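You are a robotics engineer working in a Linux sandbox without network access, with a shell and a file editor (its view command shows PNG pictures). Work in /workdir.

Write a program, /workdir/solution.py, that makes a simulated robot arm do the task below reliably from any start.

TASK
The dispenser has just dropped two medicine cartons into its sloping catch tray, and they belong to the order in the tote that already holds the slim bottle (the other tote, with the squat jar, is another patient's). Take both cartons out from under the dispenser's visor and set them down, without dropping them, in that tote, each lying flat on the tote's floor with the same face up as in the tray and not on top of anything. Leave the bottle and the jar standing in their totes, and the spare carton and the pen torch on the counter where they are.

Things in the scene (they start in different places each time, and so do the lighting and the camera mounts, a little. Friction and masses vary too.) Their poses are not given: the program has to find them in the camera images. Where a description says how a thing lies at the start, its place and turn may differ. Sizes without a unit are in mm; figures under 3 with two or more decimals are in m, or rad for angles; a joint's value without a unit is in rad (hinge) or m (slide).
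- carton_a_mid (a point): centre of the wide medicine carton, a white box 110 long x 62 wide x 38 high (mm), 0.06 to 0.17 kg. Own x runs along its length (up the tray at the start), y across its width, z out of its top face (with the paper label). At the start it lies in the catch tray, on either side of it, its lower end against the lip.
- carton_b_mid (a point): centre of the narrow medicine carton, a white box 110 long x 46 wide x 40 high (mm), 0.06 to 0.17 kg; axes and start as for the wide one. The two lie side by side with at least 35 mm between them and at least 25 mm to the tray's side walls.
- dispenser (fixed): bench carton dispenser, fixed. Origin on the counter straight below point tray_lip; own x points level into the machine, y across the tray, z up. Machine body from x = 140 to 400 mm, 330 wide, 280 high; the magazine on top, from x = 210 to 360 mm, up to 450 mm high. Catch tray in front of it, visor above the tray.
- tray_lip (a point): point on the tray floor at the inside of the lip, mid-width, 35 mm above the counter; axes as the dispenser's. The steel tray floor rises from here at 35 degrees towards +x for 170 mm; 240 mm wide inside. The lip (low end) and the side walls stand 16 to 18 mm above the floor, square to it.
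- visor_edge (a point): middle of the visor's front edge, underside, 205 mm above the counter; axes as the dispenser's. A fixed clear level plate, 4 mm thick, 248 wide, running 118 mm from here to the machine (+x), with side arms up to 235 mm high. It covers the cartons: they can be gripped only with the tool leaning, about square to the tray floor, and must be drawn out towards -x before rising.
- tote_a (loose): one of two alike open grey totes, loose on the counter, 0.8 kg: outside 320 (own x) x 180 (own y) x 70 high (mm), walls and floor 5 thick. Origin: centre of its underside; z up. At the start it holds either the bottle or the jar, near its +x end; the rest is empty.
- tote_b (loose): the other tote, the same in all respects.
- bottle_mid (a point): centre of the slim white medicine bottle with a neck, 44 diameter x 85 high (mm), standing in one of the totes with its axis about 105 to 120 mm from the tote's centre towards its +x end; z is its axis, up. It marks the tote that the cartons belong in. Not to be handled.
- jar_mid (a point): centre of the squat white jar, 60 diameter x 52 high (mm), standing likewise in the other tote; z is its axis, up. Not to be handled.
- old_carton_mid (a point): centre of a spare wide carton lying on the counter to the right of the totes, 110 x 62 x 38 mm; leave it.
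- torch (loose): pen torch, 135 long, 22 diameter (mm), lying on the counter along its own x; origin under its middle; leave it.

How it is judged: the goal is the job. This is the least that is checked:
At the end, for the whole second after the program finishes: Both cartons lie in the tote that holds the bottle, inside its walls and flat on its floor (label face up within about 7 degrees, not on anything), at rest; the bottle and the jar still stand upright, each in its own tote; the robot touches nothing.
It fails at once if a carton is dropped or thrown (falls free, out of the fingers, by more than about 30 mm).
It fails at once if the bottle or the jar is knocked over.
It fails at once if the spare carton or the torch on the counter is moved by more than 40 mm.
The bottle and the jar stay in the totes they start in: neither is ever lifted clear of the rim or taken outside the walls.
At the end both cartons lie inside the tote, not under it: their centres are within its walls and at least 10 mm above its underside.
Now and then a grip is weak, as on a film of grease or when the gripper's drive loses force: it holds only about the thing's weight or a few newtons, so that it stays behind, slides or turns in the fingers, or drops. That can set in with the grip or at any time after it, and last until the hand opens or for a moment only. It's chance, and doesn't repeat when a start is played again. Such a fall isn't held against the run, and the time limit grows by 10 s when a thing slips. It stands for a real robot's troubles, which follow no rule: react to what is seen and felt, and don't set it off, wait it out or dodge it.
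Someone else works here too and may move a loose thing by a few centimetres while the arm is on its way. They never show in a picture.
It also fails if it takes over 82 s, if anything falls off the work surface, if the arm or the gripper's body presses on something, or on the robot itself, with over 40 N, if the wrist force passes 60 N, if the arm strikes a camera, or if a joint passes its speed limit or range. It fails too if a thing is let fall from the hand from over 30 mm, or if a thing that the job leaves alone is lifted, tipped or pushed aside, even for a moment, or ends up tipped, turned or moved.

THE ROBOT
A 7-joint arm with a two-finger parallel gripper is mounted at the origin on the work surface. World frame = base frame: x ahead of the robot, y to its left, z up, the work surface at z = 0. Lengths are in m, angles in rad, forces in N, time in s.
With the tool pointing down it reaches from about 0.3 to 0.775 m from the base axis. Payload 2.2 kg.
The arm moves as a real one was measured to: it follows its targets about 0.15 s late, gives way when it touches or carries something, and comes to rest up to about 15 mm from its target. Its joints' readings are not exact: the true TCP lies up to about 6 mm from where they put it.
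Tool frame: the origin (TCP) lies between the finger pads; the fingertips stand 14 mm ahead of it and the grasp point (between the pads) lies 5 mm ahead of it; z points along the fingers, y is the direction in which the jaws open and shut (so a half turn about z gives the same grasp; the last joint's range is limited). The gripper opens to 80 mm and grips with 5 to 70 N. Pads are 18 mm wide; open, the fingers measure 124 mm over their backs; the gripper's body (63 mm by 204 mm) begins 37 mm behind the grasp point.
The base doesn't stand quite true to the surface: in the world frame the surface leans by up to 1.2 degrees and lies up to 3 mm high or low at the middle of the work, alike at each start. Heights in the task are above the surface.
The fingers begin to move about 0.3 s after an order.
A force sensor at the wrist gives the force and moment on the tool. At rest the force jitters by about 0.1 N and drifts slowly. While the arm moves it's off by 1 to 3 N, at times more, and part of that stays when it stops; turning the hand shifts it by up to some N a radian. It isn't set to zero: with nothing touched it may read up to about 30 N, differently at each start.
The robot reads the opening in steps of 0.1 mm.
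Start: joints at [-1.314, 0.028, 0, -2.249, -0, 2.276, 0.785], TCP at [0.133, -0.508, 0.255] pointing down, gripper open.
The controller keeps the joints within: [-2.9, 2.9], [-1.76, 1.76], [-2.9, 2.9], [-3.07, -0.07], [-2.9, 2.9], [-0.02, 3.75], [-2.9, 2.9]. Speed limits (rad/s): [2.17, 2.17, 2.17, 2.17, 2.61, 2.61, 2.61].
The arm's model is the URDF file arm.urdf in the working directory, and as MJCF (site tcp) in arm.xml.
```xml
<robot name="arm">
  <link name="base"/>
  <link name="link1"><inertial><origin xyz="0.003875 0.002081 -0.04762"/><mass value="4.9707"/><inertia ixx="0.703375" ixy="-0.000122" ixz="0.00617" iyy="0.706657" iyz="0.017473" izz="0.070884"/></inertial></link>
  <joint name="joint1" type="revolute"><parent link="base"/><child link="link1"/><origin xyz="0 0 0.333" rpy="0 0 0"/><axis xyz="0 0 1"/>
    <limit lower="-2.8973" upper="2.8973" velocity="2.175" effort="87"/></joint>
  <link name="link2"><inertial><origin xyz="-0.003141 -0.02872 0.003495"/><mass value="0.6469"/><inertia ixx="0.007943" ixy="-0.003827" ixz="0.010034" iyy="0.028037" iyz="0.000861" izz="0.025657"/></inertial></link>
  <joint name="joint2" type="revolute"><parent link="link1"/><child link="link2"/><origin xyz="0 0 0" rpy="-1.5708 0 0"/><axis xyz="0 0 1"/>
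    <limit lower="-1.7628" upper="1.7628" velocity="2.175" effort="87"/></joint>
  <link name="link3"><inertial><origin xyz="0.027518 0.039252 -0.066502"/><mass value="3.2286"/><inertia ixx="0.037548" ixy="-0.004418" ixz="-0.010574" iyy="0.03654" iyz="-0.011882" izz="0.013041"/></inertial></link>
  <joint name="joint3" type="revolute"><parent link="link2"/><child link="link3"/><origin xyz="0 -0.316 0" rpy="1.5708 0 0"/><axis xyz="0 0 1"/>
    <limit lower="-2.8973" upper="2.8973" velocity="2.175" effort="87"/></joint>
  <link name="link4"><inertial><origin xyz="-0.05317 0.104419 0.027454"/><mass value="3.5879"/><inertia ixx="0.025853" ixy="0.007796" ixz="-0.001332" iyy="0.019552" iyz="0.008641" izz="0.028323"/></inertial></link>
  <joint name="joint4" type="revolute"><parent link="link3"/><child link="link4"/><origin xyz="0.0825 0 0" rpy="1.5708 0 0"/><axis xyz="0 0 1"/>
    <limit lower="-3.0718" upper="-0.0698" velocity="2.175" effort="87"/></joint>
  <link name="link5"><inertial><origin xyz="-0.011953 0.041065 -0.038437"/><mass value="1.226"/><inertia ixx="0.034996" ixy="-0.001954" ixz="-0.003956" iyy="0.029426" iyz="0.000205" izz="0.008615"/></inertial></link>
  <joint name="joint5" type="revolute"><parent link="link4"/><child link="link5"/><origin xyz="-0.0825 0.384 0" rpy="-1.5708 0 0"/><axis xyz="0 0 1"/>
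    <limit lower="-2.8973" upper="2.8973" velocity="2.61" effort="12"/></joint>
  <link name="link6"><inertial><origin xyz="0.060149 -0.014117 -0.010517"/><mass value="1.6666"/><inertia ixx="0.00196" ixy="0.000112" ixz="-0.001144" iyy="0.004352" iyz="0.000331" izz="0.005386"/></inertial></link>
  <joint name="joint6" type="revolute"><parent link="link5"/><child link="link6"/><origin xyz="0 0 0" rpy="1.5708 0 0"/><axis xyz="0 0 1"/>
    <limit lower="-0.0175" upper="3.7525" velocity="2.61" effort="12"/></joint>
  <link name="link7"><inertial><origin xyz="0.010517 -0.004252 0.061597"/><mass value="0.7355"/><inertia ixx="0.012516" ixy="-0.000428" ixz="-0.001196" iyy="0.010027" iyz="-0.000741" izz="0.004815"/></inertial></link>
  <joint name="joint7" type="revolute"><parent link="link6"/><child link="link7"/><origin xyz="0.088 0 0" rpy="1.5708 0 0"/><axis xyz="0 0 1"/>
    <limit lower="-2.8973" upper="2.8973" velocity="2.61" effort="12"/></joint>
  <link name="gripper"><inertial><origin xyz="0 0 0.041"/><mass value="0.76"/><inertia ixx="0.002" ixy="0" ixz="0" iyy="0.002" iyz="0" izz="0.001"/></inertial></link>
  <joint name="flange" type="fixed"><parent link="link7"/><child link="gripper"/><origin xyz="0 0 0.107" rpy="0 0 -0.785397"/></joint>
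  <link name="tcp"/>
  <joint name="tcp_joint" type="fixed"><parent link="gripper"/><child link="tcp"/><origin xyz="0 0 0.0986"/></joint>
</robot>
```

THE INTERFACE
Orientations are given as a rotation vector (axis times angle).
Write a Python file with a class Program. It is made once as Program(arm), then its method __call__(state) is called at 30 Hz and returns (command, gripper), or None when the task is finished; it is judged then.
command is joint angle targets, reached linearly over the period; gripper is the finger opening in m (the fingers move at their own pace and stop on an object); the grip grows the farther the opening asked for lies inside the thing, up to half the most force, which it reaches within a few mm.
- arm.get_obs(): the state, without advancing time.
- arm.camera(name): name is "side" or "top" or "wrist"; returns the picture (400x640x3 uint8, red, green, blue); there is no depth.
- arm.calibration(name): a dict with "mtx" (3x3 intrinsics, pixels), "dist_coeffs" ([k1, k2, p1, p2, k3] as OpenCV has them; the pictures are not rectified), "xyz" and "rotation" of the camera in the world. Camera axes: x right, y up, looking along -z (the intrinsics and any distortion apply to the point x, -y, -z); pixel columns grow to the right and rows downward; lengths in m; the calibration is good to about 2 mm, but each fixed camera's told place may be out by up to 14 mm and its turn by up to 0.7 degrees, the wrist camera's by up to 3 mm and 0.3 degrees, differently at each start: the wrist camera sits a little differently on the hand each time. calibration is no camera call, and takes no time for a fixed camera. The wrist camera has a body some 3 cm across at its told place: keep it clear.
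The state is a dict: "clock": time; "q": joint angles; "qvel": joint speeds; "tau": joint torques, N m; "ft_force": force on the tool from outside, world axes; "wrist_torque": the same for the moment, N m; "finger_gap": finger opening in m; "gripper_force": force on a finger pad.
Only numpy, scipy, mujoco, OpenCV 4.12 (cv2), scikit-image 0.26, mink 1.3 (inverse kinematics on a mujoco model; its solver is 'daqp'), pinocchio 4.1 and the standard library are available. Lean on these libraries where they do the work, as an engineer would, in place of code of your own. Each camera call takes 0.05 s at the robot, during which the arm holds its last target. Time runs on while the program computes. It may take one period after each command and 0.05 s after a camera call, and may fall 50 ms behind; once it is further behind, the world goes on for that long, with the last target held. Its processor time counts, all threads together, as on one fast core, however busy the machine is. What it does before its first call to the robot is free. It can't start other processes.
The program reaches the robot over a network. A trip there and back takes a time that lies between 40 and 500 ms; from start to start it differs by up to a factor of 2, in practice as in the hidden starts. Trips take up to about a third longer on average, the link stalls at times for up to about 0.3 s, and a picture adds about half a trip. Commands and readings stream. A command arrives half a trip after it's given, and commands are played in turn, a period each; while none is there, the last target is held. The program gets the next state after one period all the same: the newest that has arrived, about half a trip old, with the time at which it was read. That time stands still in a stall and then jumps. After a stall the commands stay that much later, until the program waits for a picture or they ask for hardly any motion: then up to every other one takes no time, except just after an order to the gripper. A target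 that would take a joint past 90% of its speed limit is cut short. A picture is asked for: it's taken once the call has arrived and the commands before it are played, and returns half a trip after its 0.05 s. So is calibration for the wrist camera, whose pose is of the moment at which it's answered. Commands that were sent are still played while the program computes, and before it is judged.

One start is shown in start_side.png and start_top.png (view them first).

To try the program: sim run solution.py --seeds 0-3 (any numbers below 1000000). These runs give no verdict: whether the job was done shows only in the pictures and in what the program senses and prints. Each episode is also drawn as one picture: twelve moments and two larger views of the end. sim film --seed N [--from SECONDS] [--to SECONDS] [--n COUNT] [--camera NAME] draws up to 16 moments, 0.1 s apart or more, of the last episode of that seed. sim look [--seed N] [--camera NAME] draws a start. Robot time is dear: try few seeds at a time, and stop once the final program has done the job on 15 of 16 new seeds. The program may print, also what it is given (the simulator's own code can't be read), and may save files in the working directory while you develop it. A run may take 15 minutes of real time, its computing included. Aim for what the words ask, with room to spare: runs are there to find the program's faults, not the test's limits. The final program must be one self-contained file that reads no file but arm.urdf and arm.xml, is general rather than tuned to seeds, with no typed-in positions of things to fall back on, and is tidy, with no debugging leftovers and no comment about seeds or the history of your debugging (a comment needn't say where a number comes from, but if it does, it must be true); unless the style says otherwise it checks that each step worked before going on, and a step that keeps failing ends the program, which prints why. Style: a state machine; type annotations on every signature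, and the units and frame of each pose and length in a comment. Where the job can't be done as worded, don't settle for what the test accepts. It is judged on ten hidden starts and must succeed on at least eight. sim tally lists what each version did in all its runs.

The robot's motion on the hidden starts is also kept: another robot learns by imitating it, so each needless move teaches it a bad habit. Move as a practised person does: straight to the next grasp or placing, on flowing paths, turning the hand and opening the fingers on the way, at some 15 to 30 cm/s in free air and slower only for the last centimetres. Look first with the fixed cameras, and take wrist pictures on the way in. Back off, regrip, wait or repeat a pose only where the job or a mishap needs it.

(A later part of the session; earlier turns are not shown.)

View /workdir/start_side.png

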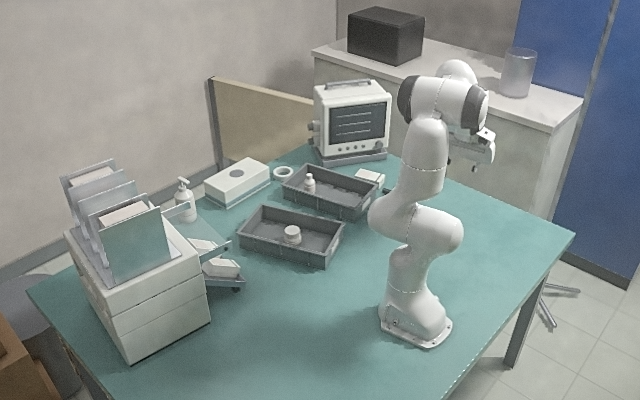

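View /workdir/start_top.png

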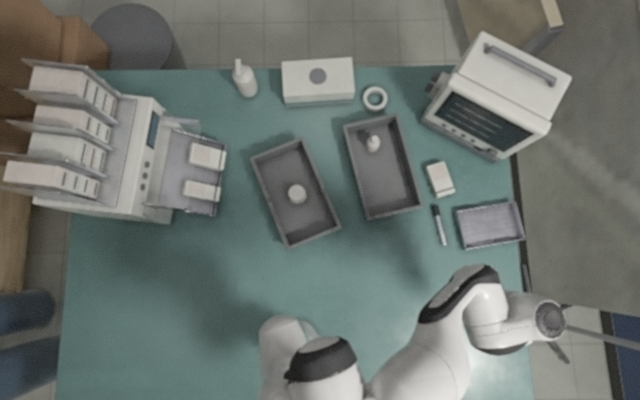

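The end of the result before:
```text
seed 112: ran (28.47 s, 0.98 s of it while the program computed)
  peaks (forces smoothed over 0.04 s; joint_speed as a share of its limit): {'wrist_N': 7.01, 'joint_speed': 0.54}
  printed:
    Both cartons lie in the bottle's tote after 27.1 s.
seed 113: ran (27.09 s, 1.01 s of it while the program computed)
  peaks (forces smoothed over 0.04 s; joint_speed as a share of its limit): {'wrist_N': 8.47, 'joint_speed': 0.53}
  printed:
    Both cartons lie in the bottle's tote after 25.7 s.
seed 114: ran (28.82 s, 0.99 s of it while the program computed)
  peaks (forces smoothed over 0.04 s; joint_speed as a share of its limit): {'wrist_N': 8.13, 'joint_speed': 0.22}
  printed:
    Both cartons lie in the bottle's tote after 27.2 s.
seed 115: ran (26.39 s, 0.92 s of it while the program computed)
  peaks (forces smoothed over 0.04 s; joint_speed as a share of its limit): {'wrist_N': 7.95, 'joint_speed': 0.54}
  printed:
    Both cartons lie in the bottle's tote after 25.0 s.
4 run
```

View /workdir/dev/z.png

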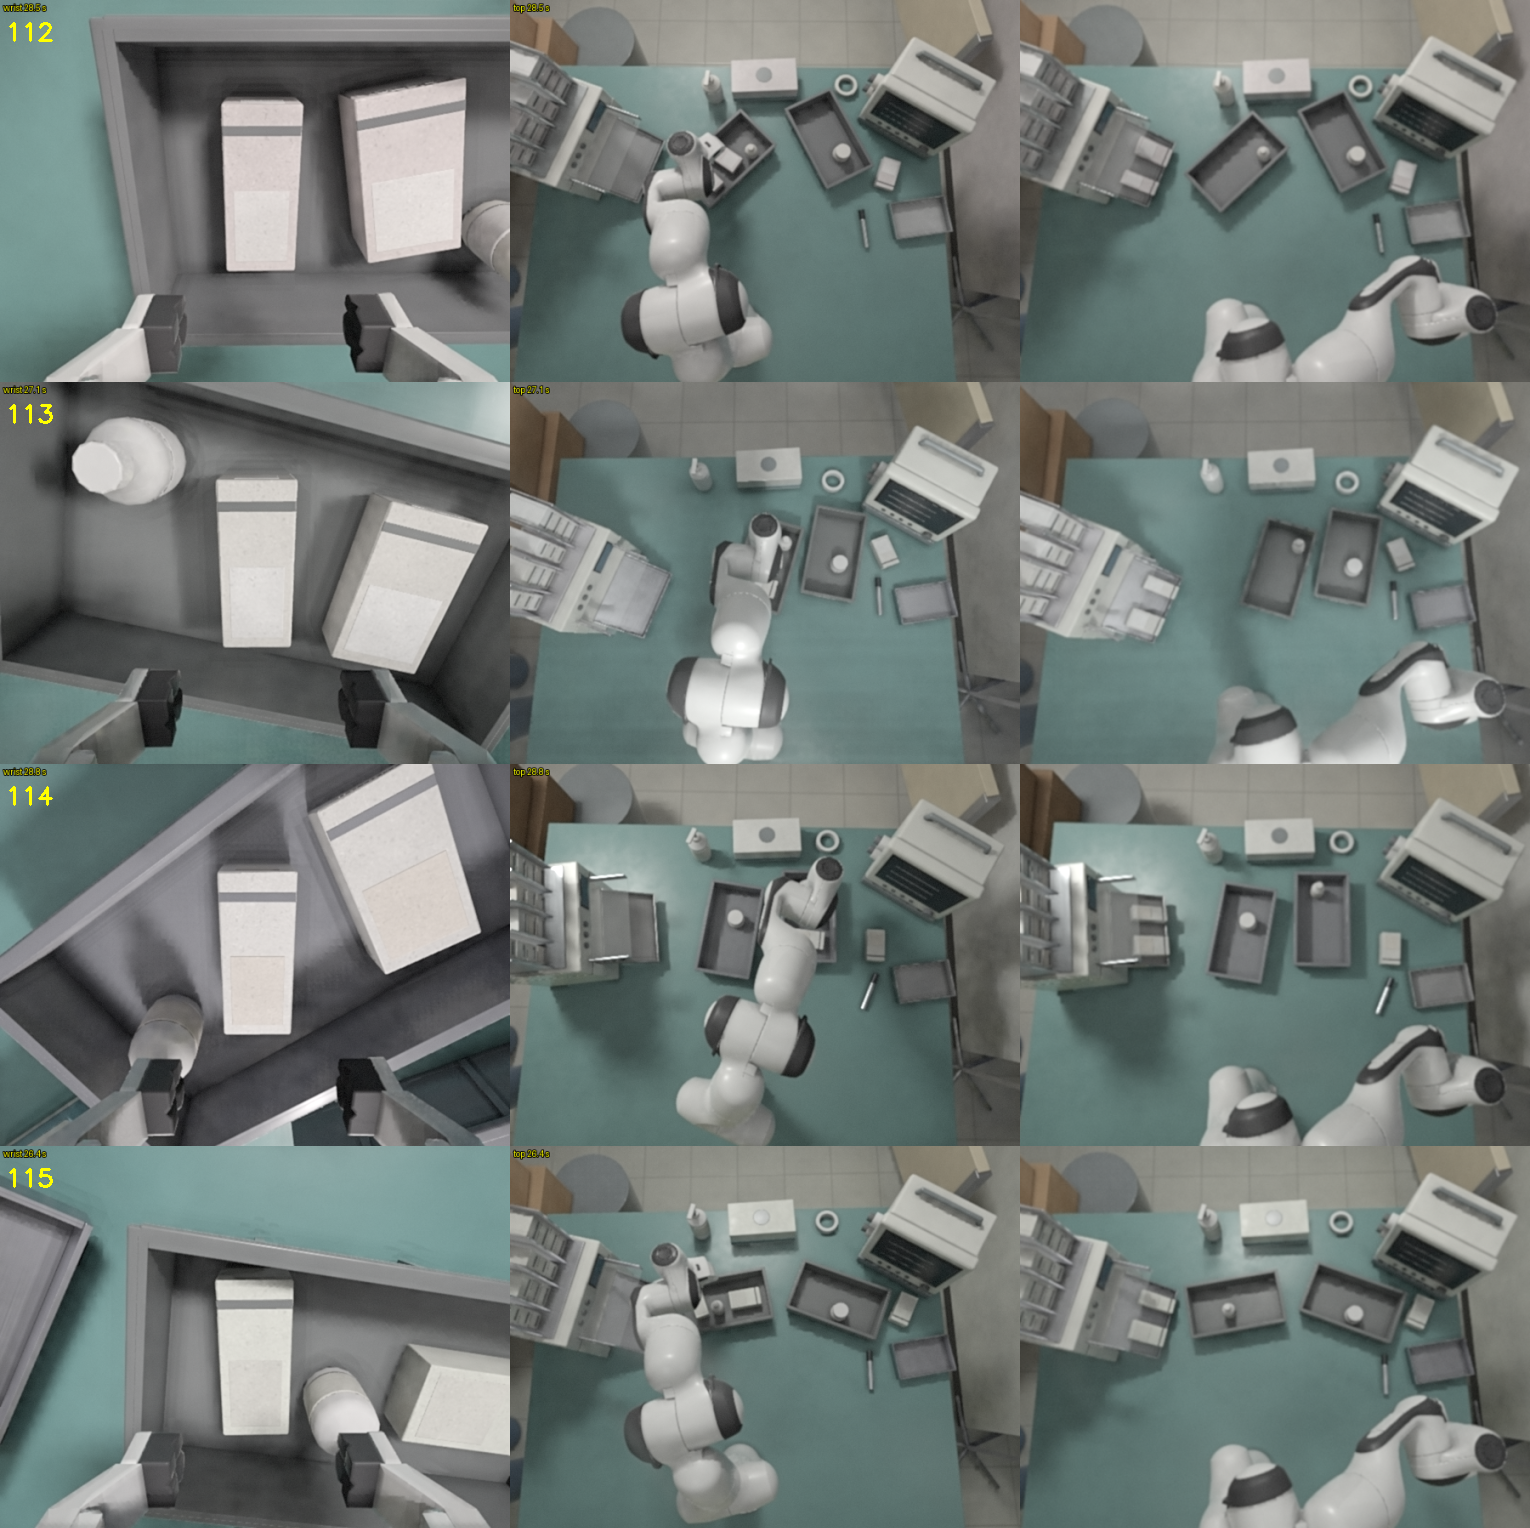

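```bash
cd /workdir && sim run solution.py --seeds 116-119 | grep -v drawn && python3 dev/ends.py 116 119
```

View /workdir/dev/z.png

```text
seed 116: ran (2.17 s)
  peaks (forces smoothed over 0.04 s; joint_speed as a share of its limit): {'wrist_N': 0.08, 'joint_speed': 0.0}
  printed:
    0.0 s, SURVEY: the wrist camera doesn't show the fingers
    0.2 s, SURVEY: the wrist camera doesn't show the fingers
    0.4 s, SURVEY: the wrist camera doesn't show the fingers
    Gave up in SURVEY at 0.7 s: the wrist camera doesn't show the fingers (failure 4 of this step)
seed 117: ran (26.8 s, 1.0 s of it while the program computed)
  peaks (forces smoothed over 0.04 s; joint_speed as a share of its limit): {'wrist_N': 7.79, 'joint_speed': 0.54}
  printed:
    Both cartons lie in the bottle's tote after 25.5 s.
seed 118: ran (28.52 s, 0.99 s of it while the program computed)
  peaks (forces smoothed over 0.04 s; joint_speed as a share of its limit): {'wrist_N': 9.77, 'joint_speed': 0.54}
  printed:
    Both cartons lie in the bottle's tote after 27.2 s.
seed 119: ran (26.87 s, 0.97 s of it while the program computed)
  peaks (forces smoothed over 0.04 s; joint_speed as a share of its limit): {'wrist_N': 6.72, 'joint_speed': 0.54}
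  printed:
    Both cartons lie in the bottle's tote after 25.5 s.
4 run
```

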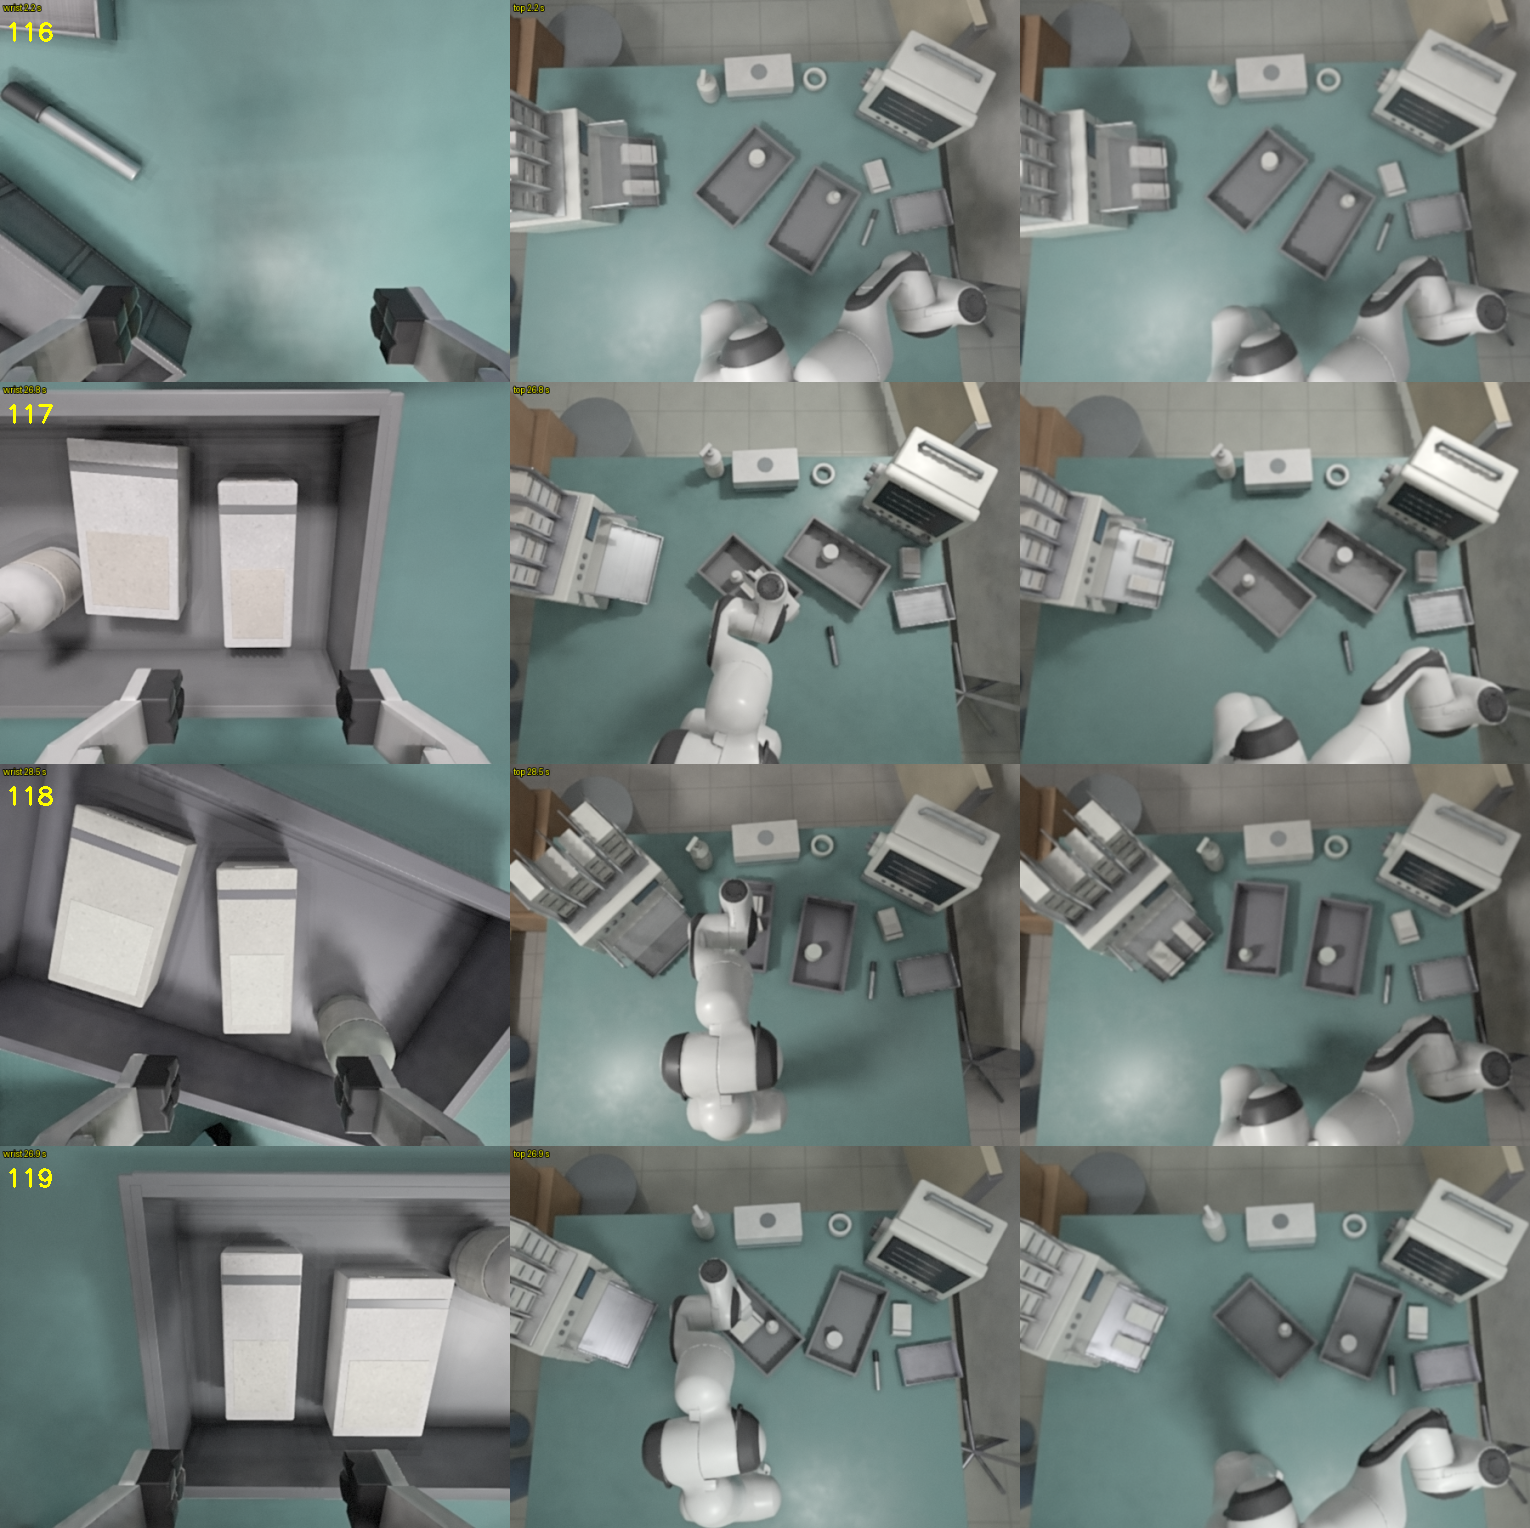

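```bash
cd /workdir && python3 - <<'E'
def sub(f,a,b):
    s=open(f).read();assert s.count(a)==1,(f,a);open(f,'w').write(s.replace(a,b))
f='src/e_prog.py'
sub(f,'''        hand = find_hand(wrist, self.kinematics.tool(self.state["q"]), self.state["finger_gap"])
        if hand.support < GOOD_FIT:
            return self.retry("the wrist camera doesn't show the fingers", Step.SURVEY)
        self.mount = inv(hand.pose) @ wrist.camera
''','''        self.mount, self.mount_measured = inv(self.kinematics.tool(self.state["q"])) @ wrist.camera, False
        self.measure_mount(wrist)
''')
sub(f,'''    def hide_fingers(self''','''    def measure_mount(self, view: View) -> None:
        """Correct the wrist camera's told mount, and the view with it, from the first picture in
        which the pads stand out. They don't against a dark background."""
        if not self.mount_measured:
            tool = view.camera @ inv(self.mount)
            hand = find_hand(view, tool, self.state["finger_gap"])
            if hand.support > GOOD_FIT:
                self.mount, self.mount_measured = inv(hand.pose) @ view.camera, True
                view.camera = tool @ self.mount

    def hide_fingers(self''')
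sub(f,'''        view = self.hide_fingers(self.wrist_view())
        dispenser = find_tray(view, self.dispenser)
''','''        view = self.wrist_view()
        self.measure_mount(view)
        dispenser = find_tray(self.hide_fingers(view), self.dispenser)
''')
sub(f,'''pose in the tool's frame
        # The rest''','''pose in the tool's frame
        self.mount_measured = False
        # The rest''')
E
cat > dev/t_mount.py <<'E'
from lib import *
for f in runs()[16:]:
    o=[]
    for p in [l for l in load(f) if l[0]=='pic' and l[4]=='LOOK_IN_TRAY']:
        tool=K.tool(p[3]['q']+JOINT_OFFSETS);v=View(p[2],p[5]['cal'],tool@p[5]['mount'])
        h=find_hand(v,tool@pose((.002,-.002,.002)),p[3]['finger_gap']);o.append('%s %.2f'%(p6(inv(tool)@h.pose)[:3],h.support))
    print(*o,sep=' | ')
E
OMP_NUM_THREADS=1 python3 dev/t_mount.py
cat > dev/surv.py <<'E'
import pickle,time
class Program:
    def __init__(s,arm): s.a=arm
    def __call__(s,st):
        d={n:(s.a.camera(n),s.a.calibration(n)) for n in('wrist','top')};d['st']=st
        n='/workdir/data/sv_%d.pkl'%time.time_ns();pickle.dump(d,open(n,'wb'));print(n)
E
sim run dev/surv.py --seeds 200-239 > dev/surv.log; grep -c sv_ dev/surv.log; head -4 dev/surv.log
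```

```text
[ 0.2 -0.  -0.3] 0.97 | [-0.  -0.1 -0.4] 0.87
[-0.3 -0.1  0.4] 0.93 | [-0. -0.  0.] 1.00
[ 0.1  0.1 -0.3] 1.00 | [ 0.2  0.1 -0.4] 0.97
[ 0.1  0.1 -0.1] 1.00 | [ 0.2  0.1 -0.2] 0.97
[-0.1 -0.1  0. ] 0.97 | [ 0.1 -0.2 -0.2] 0.97
[ 0.2  0.1 -0.3] 1.00 | [ 0.2  0.1 -0.5] 1.00
[ 0.1 -0.1  0. ] 0.97 | [ 0.2 -0.1 -0. ] 0.97
[ 0.  0. -0.] 1.00 | [ 0.2  0.1 -0.3] 1.00
[ 0.2  0.1 -0.2] 0.97 | [ 0.3  0.1 -0.4] 1.00
[ 0.1 -0.1 -0.2] 1.00 | [ 0.2 -0.1 -0.3] 1.00
[-0.1 -0.2  0.1] 0.97 | [-0.1 -0.2  0.1] 1.00
[ 0.3 -0.  -0.5] 1.00 | [ 0.4  0.1 -0.6] 0.97
[ 0.3  0.1 -0.5] 1.00 | [ 0.4  0.1 -0.4] 1.00 | [ 0.2  0.  -0.4] 1.00
[ 0.3 -0.1 -0.5] 1.00
[ 0.3 -0.  -0.5] 1.00 | [ 0.5  0.1 -0.7] 0.97
[-0.1 -0.1  0.1] 0.97 | [ 0.  -0.1 -0.1] 0.90 | [ 0.2 -0.1 -0.3] 0.97 | [ 0.3 -0.1 -0.4] 0.97
[ 0.3  0.  -0.1] 0.97 | [0.  0.1 0.1] 1.00 | [ 0.5  0.1 -0.6] 1.00
[ 0.3 -0.  -0.5] 1.00 | [ 0.5  0.  -0.6] 0.97
[ 0.3 -0.  -0.5] 1.00 | [ 0.4  0.  -0.6] 0.97
[ 0.2  0.1 -0.2] 0.97
[ 0.2  0.1 -0.3] 1.00 | [ 0.2  0.1 -0.3] 1.00
[ 0.2  0.1 -0.2] 0.97 | [ 0.3  0.1 -0.4] 1.00
[-0.1 -0.2  0.1] 0.97
[ 0.   0.  -0.2] 1.00 | [ 0.1  0.  -0.4] 1.00
40
seed 200: ran (1.58 s)
  peaks (forces smoothed over 0.04 s; joint_speed as a share of its limit): {'wrist_N': 0.08, 'joint_speed': 0.0}
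  printed:
    /workdir/data/sv_1799229347016413358.pkl
```

```bash
cd /workdir && cat > dev/t_surv.py <<'E'
from lib import *
from multiprocessing import Pool
import re
log=open('/workdir/dev/surv.log').read();J=re.findall(r'seed (\d+): ran.*?(/workdir/data/sv_\d+.pkl)',log,re.S)
class A:
    def __init__(s,d):s.d=d
    def get_obs(s):return s.d['st']
    def camera(s,n):return s.d[n][0]
    def calibration(s,n):return s.d[n][1]
def job(a):
    d=pickle.load(open(a[1],'rb'));P=Program(A(d));g=P.survey();next(g)
    try:next(g)
    except StopIteration as e:r=e.value
    top=P.told_view('top');c=counter_map(top);T=find_totes(top,c)
    for t in T:c[under_tote(t.pose,.012)]=1
    D=find_dispenser(top,c);b,j=([find_vessel(top,t.pose,s) for t in T] for s in(BOTTLE_SHAPE,JAR_SHAPE))
    msg=''
    try:
        vp=P.dispenser@TRAY@pose((TRAY_VIEW_X,0,TRAY_VIEW_Z))@INTO_TRAY;q=P.kinematics.solve(vp,leaning_posture(vp))
        for y in(-.06,.06):P.kinematics.solve(P.dispenser@TRAY@pose((.055,y,.019))@tool_on_carton(WIDE_SIZE,0),q)
        msg='clear %.1f'%(1000*choose_spot(WIDE_SIZE,GRIP_OFFSETS,NARROW_SIZE,P.surroundings(WRIST_RANGE))[1])
    except Exception as e:msg=repr(e)
    im=big(d['top'][0],1)
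    draw(im,top,TOTE_EDGES,P.tote,(0,255,0),1);draw(im,top,DISPENSER_EDGES,P.dispenser)
    cv2.circle(im,tuple(top.project(transform(P.tote,(*P.bottle,.07))).astype(int)),13,(255,0,255),1)
    im=im[40:300,60:480].copy();cv2.putText(im,a[0],(4,250),0,.6,(0,255,255),2)
    return '%s %s mount=%s totes %.2f %.2f disp %.2f yaw %d lead %.3f %s'%(a[0],r.name,P.mount_measured,T[0].support,T[1].support,D.support,np.degrees(yaw_of(D.pose)),b[0][1]+j[1][1]-b[1][1]-j[0][1],msg),im
R_=Pool(4).map(job,J);print(*[r[0] for r in R_],sep='\n')
for k in(0,1):cv2.imwrite(f'/workdir/dev/s{k}.png',np.vstack([np.hstack([r[1] for r in R_[i:i+4]]) for i in range(20*k,20*k+20,4)]))
E
OMP_NUM_THREADS=1 python3 dev/t_surv.py
```

View /workdir/dev/s0.png

View /workdir/dev/s1.png

```text
200 LOOK_IN_TRAY mount=True totes 0.97 0.98 disp 1.00 yaw 40 lead 0.188 clear 17.1
201 LOOK_IN_TRAY mount=True totes 1.00 0.97 disp 1.00 yaw 64 lead 0.190 clear 17.0
202 LOOK_IN_TRAY mount=True totes 1.00 0.99 disp 0.94 yaw 64 lead 0.196 clear 15.9
203 LOOK_IN_TRAY mount=True totes 1.00 1.00 disp 1.00 yaw 91 lead 0.218 clear 17.5
204 LOOK_IN_TRAY mount=True totes 0.94 0.90 disp 0.91 yaw 80 lead 0.174 clear 29.6
205 LOOK_IN_TRAY mount=True totes 0.99 0.96 disp 1.00 yaw 57 lead 0.205 clear 15.7
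206 LOOK_IN_TRAY mount=True totes 0.98 0.97 disp 1.00 yaw 72 lead 0.157 clear 16.5
207 LOOK_IN_TRAY mount=True totes 1.00 0.93 disp 1.00 yaw 46 lead -0.144 clear 22.1
208 LOOK_IN_TRAY mount=True totes 1.00 0.97 disp 0.99 yaw 44 lead 0.202 clear 16.0
209 LOOK_IN_TRAY mount=True totes 0.95 0.82 disp 1.00 yaw 56 lead 0.081 clear 13.8
210 LOOK_IN_TRAY mount=True totes 0.94 0.93 disp 1.00 yaw 96 lead -0.140 clear 17.5
211 LOOK_IN_TRAY mount=True totes 0.99 0.92 disp 1.00 yaw 79 lead 0.152 clear 24.3
212 LOOK_IN_TRAY mount=True totes 0.97 0.95 disp 0.94 yaw 66 lead 0.172 clear 15.1
213 LOOK_IN_TRAY mount=True totes 0.96 0.91 disp 1.00 yaw 59 lead -0.147 clear 20.4
214 LOOK_IN_TRAY mount=True totes 0.95 0.94 disp 0.97 yaw 76 lead -0.157 clear 17.9
215 LOOK_IN_TRAY mount=True totes 0.99 0.95 disp 0.88 yaw 73 lead 0.122 clear 18.8
216 LOOK_IN_TRAY mount=True totes 0.99 0.99 disp 1.00 yaw 44 lead -0.174 clear 15.4
217 LOOK_IN_TRAY mount=True totes 0.99 1.00 disp 1.00 yaw 74 lead -0.198 clear 21.0
218 LOOK_IN_TRAY mount=True totes 0.97 0.98 disp 0.98 yaw 61 lead 0.157 clear 11.2
219 LOOK_IN_TRAY mount=True totes 1.00 0.97 disp 1.00 yaw 82 lead 0.163 clear 13.2
220 LOOK_IN_TRAY mount=True totes 1.00 0.94 disp 0.97 yaw 59 lead 0.187 clear 17.2
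221 LOOK_IN_TRAY mount=True totes 1.00 0.97 disp 0.90 yaw 73 lead -0.217 clear 20.4
222 LOOK_IN_TRAY mount=True totes 0.96 0.93 disp 0.91 yaw 88 lead -0.132 clear 14.2
223 LOOK_IN_TRAY mount=True totes 0.97 0.95 disp 0.97 yaw 72 lead 0.217 clear 18.9
224 LOOK_IN_TRAY mount=True totes 0.97 0.94 disp 0.90 yaw 78 lead 0.200 clear 17.7
225 LOOK_IN_TRAY mount=True totes 0.94 0.88 disp 0.86 yaw 72 lead 0.242 clear 18.5
226 LOOK_IN_TRAY mount=False totes 0.97 0.96 disp 0.97 yaw 93 lead -0.173 clear 13.3
227 LOOK_IN_TRAY mount=True totes 0.99 0.96 disp 1.00 yaw 93 lead -0.135 clear 13.6
228 LOOK_IN_TRAY mount=True totes 0.99 0.98 disp 0.97 yaw 76 lead 0.204 clear 9.9
229 LOOK_IN_TRAY mount=True totes 1.00 1.00 disp 1.00 yaw 66 lead 0.187 clear 16.4
230 LOOK_IN_TRAY mount=True totes 0.97 0.97 disp 0.97 yaw 72 lead 0.168 clear 19.7
231 LOOK_IN_TRAY mount=True totes 0.98 0.96 disp 1.00 yaw 54 lead 0.142 clear 8.2
232 LOOK_IN_TRAY mount=True totes 1.00 0.99 disp 0.94 yaw 52 lead -0.193 clear 17.6
233 LOOK_IN_TRAY mount=True totes 1.00 0.98 disp 1.00 yaw 71 lead 0.211 clear 16.7
234 LOOK_IN_TRAY mount=True totes 1.00 1.00 disp 1.00 yaw 75 lead 0.180 clear 15.6
235 LOOK_IN_TRAY mount=True totes 0.99 0.98 disp 0.97 yaw 53 lead -0.248 clear 16.4
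236 LOOK_IN_TRAY mount=True totes 0.99 0.88 disp 1.00 yaw 66 lead 0.161 clear 16.8
237 LOOK_IN_TRAY mount=True totes 0.92 0.84 disp 0.97 yaw 70 lead -0.241 clear 21.4
238 LOOK_IN_TRAY mount=True totes 0.98 0.91 disp 0.92 yaw 67 lead 0.151 clear 9.6
239 LOOK_IN_TRAY mount=True totes 0.96 0.91 disp 0.95 yaw 72 lead -0.192 clear 11.9
```

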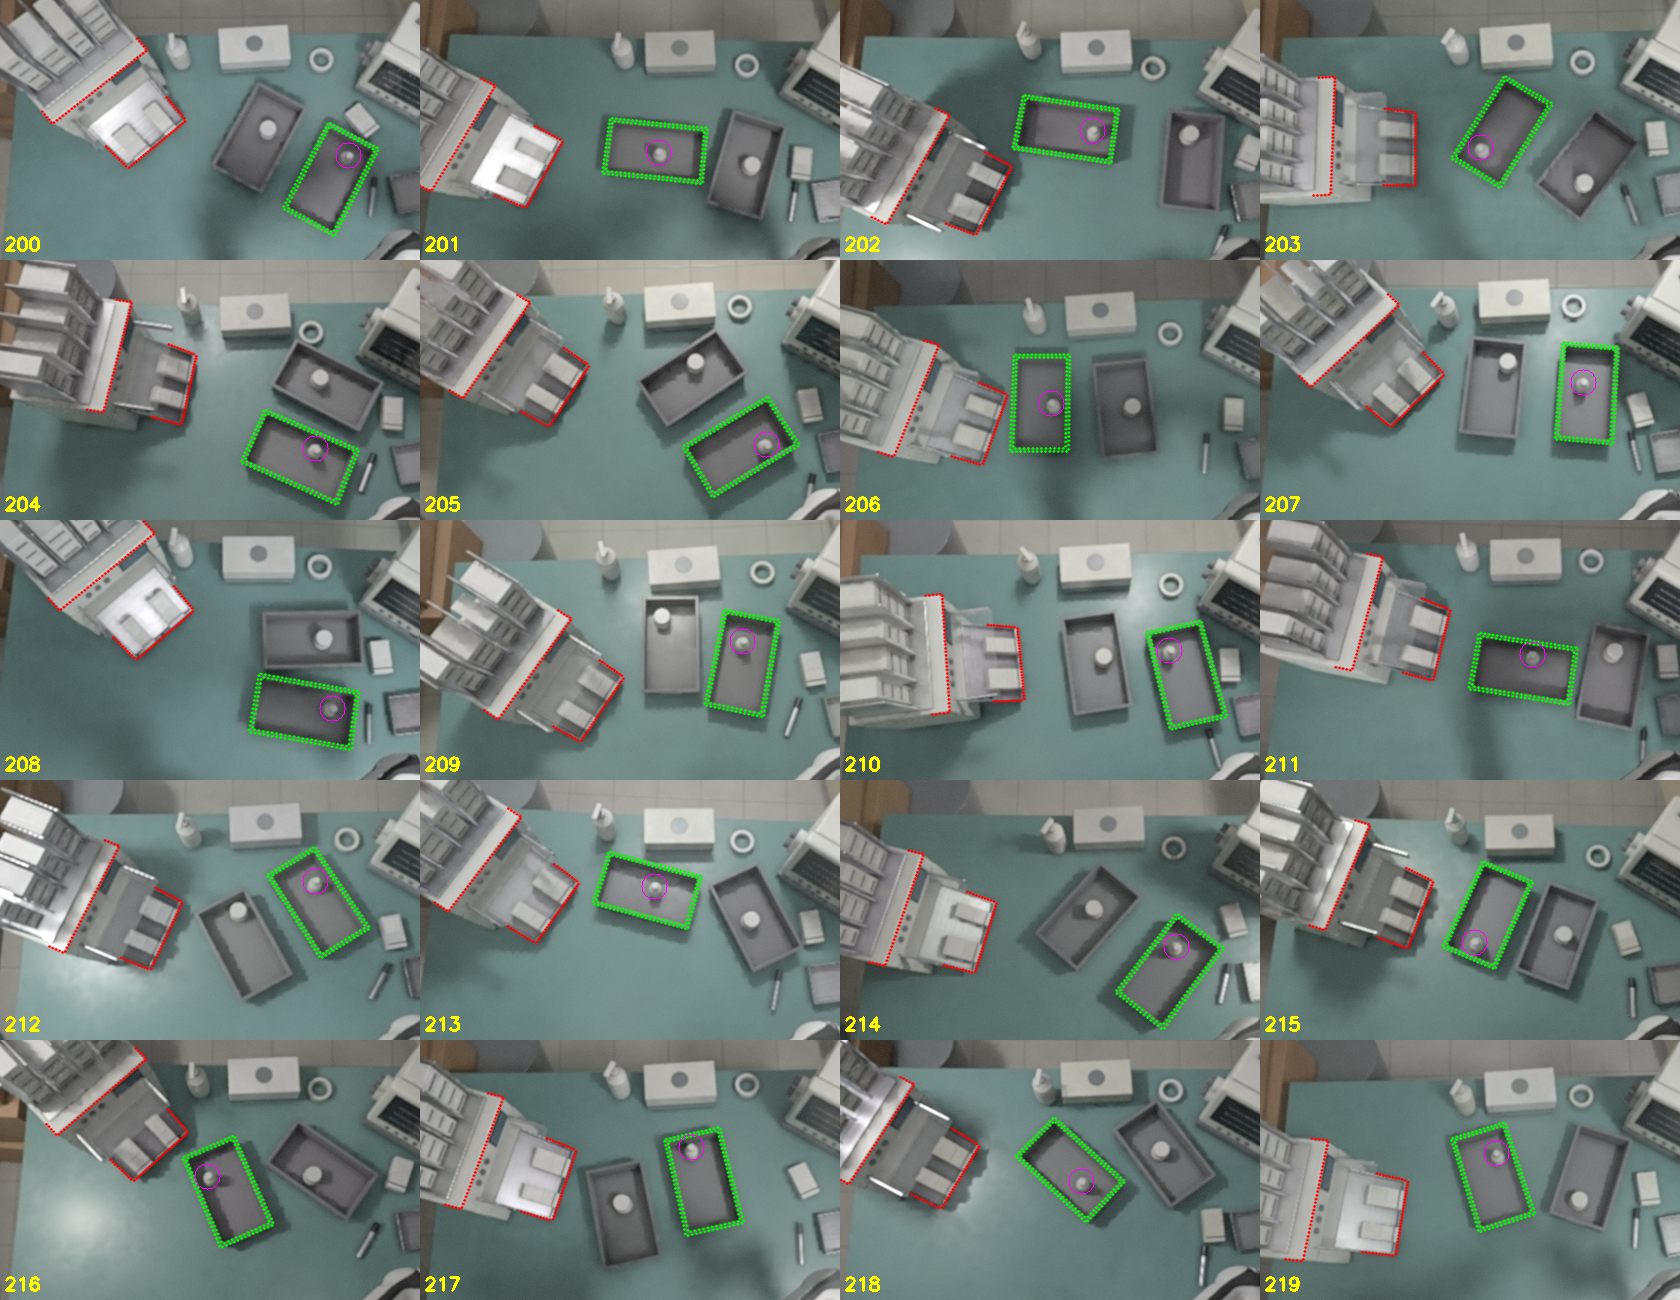

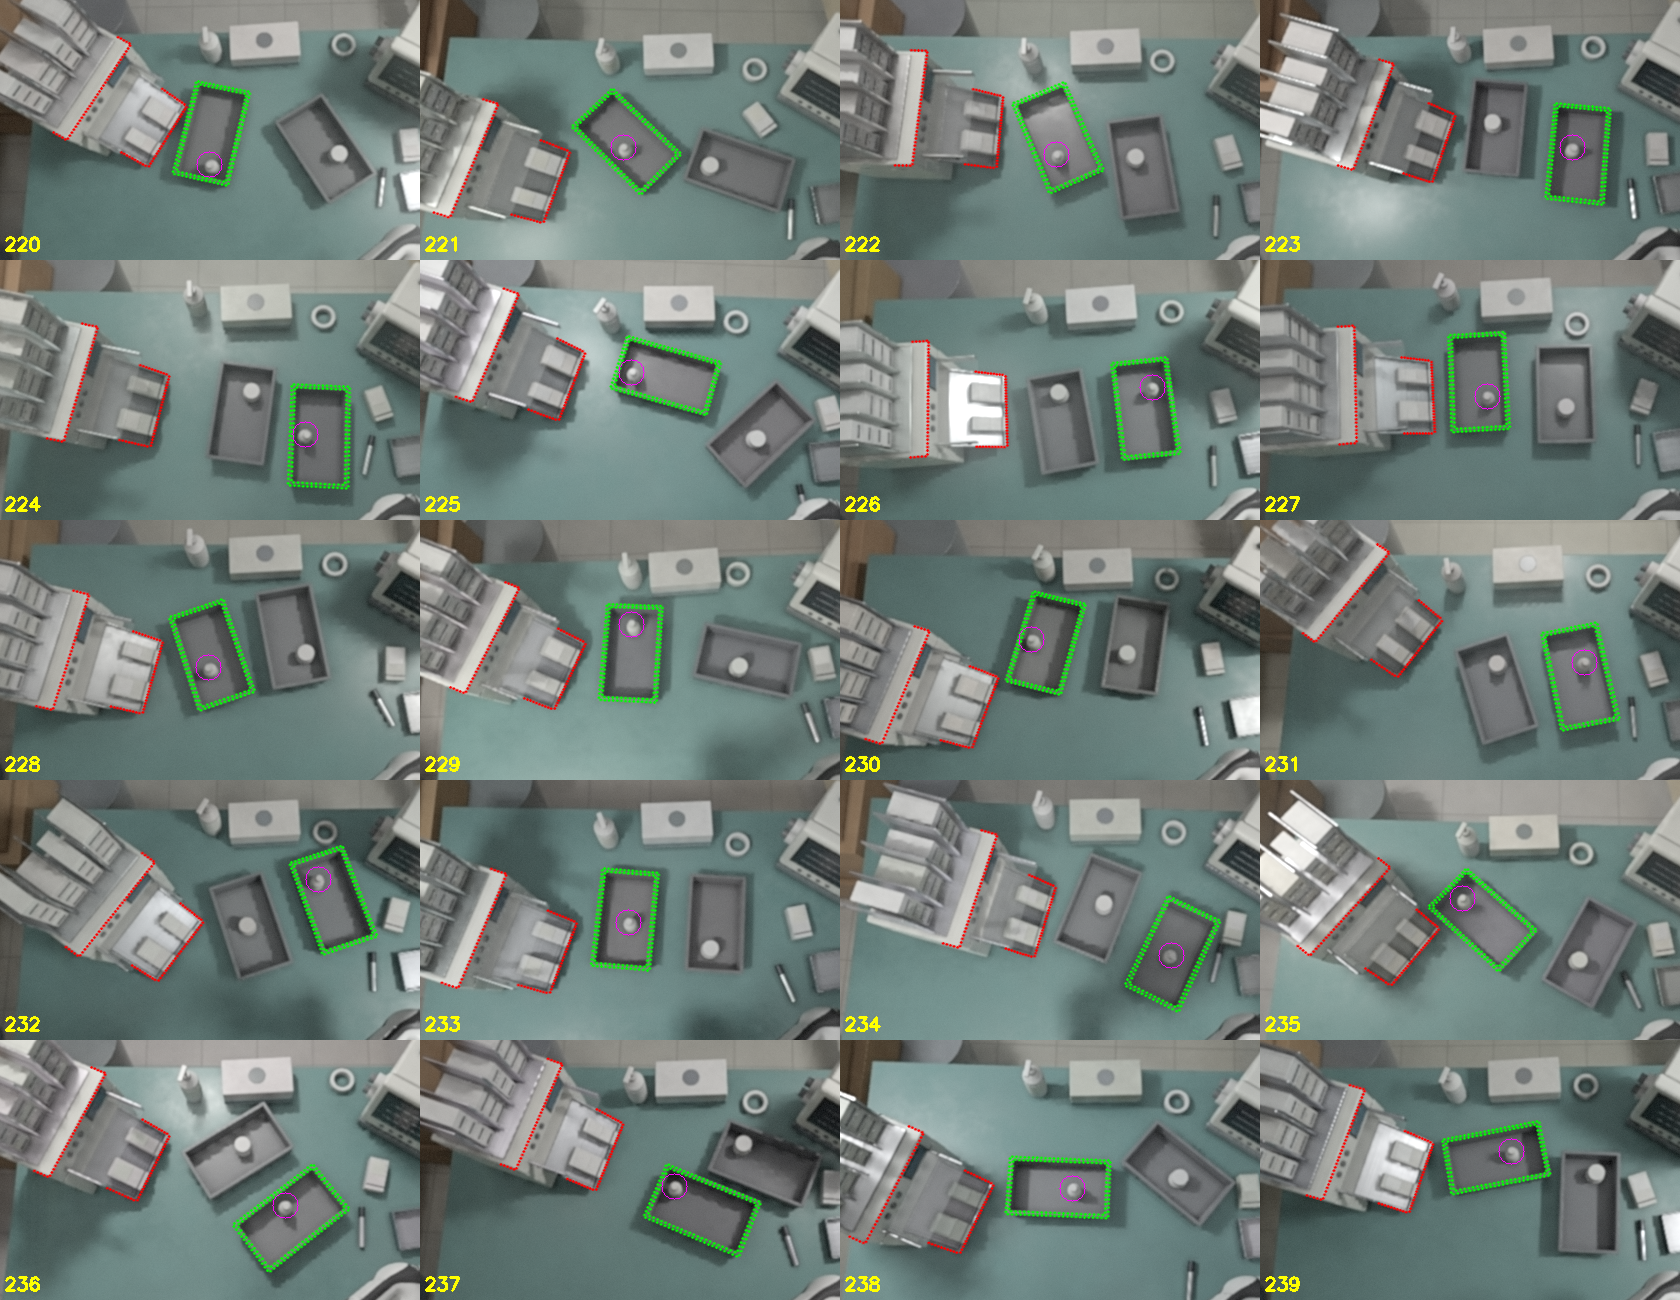

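```bash
cd /workdir && md5sum solution.py; for s in 116 216 220 231; do sim run solution.py --seeds $s | grep -v "drawn\|1 run"; done; sed -i 's/range(int(sys.argv\[1\]),int(sys.argv\[2\])+1)/sys.argv[1:]/' dev/ends.py; python3 dev/ends.py 116 216 220 231
```

View /workdir/dev/z.png

```text
acc2e77931684dbfa120da4d13f04eec  solution.py
seed 116: ran (29.5 s, 0.95 s of it while the program computed)
  peaks (forces smoothed over 0.04 s; joint_speed as a share of its limit): {'wrist_N': 13.84, 'joint_speed': 0.31}
  printed:
    Both cartons lie in the bottle's tote after 28.1 s.
seed 216: ran (26.25 s, 1.0 s of it while the program computed)
  peaks (forces smoothed over 0.04 s; joint_speed as a share of its limit): {'wrist_N': 10.92, 'joint_speed': 0.55}
  printed:
    Both cartons lie in the bottle's tote after 24.9 s.
seed 220: ran (26.28 s, 1.03 s of it while the program computed)
  peaks (forces smoothed over 0.04 s; joint_speed as a share of its limit): {'wrist_N': 5.7, 'joint_speed': 0.55}
  printed:
    Both cartons lie in the bottle's tote after 24.9 s.
seed 231: ran (31.91 s, 0.88 s of it while the program computed)
  peaks (forces smoothed over 0.04 s; joint_speed as a share of its limit): {'wrist_N': 8.87, 'joint_speed': 0.54}
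  printed:
    Both cartons lie in the bottle's tote after 30.6 s.
```

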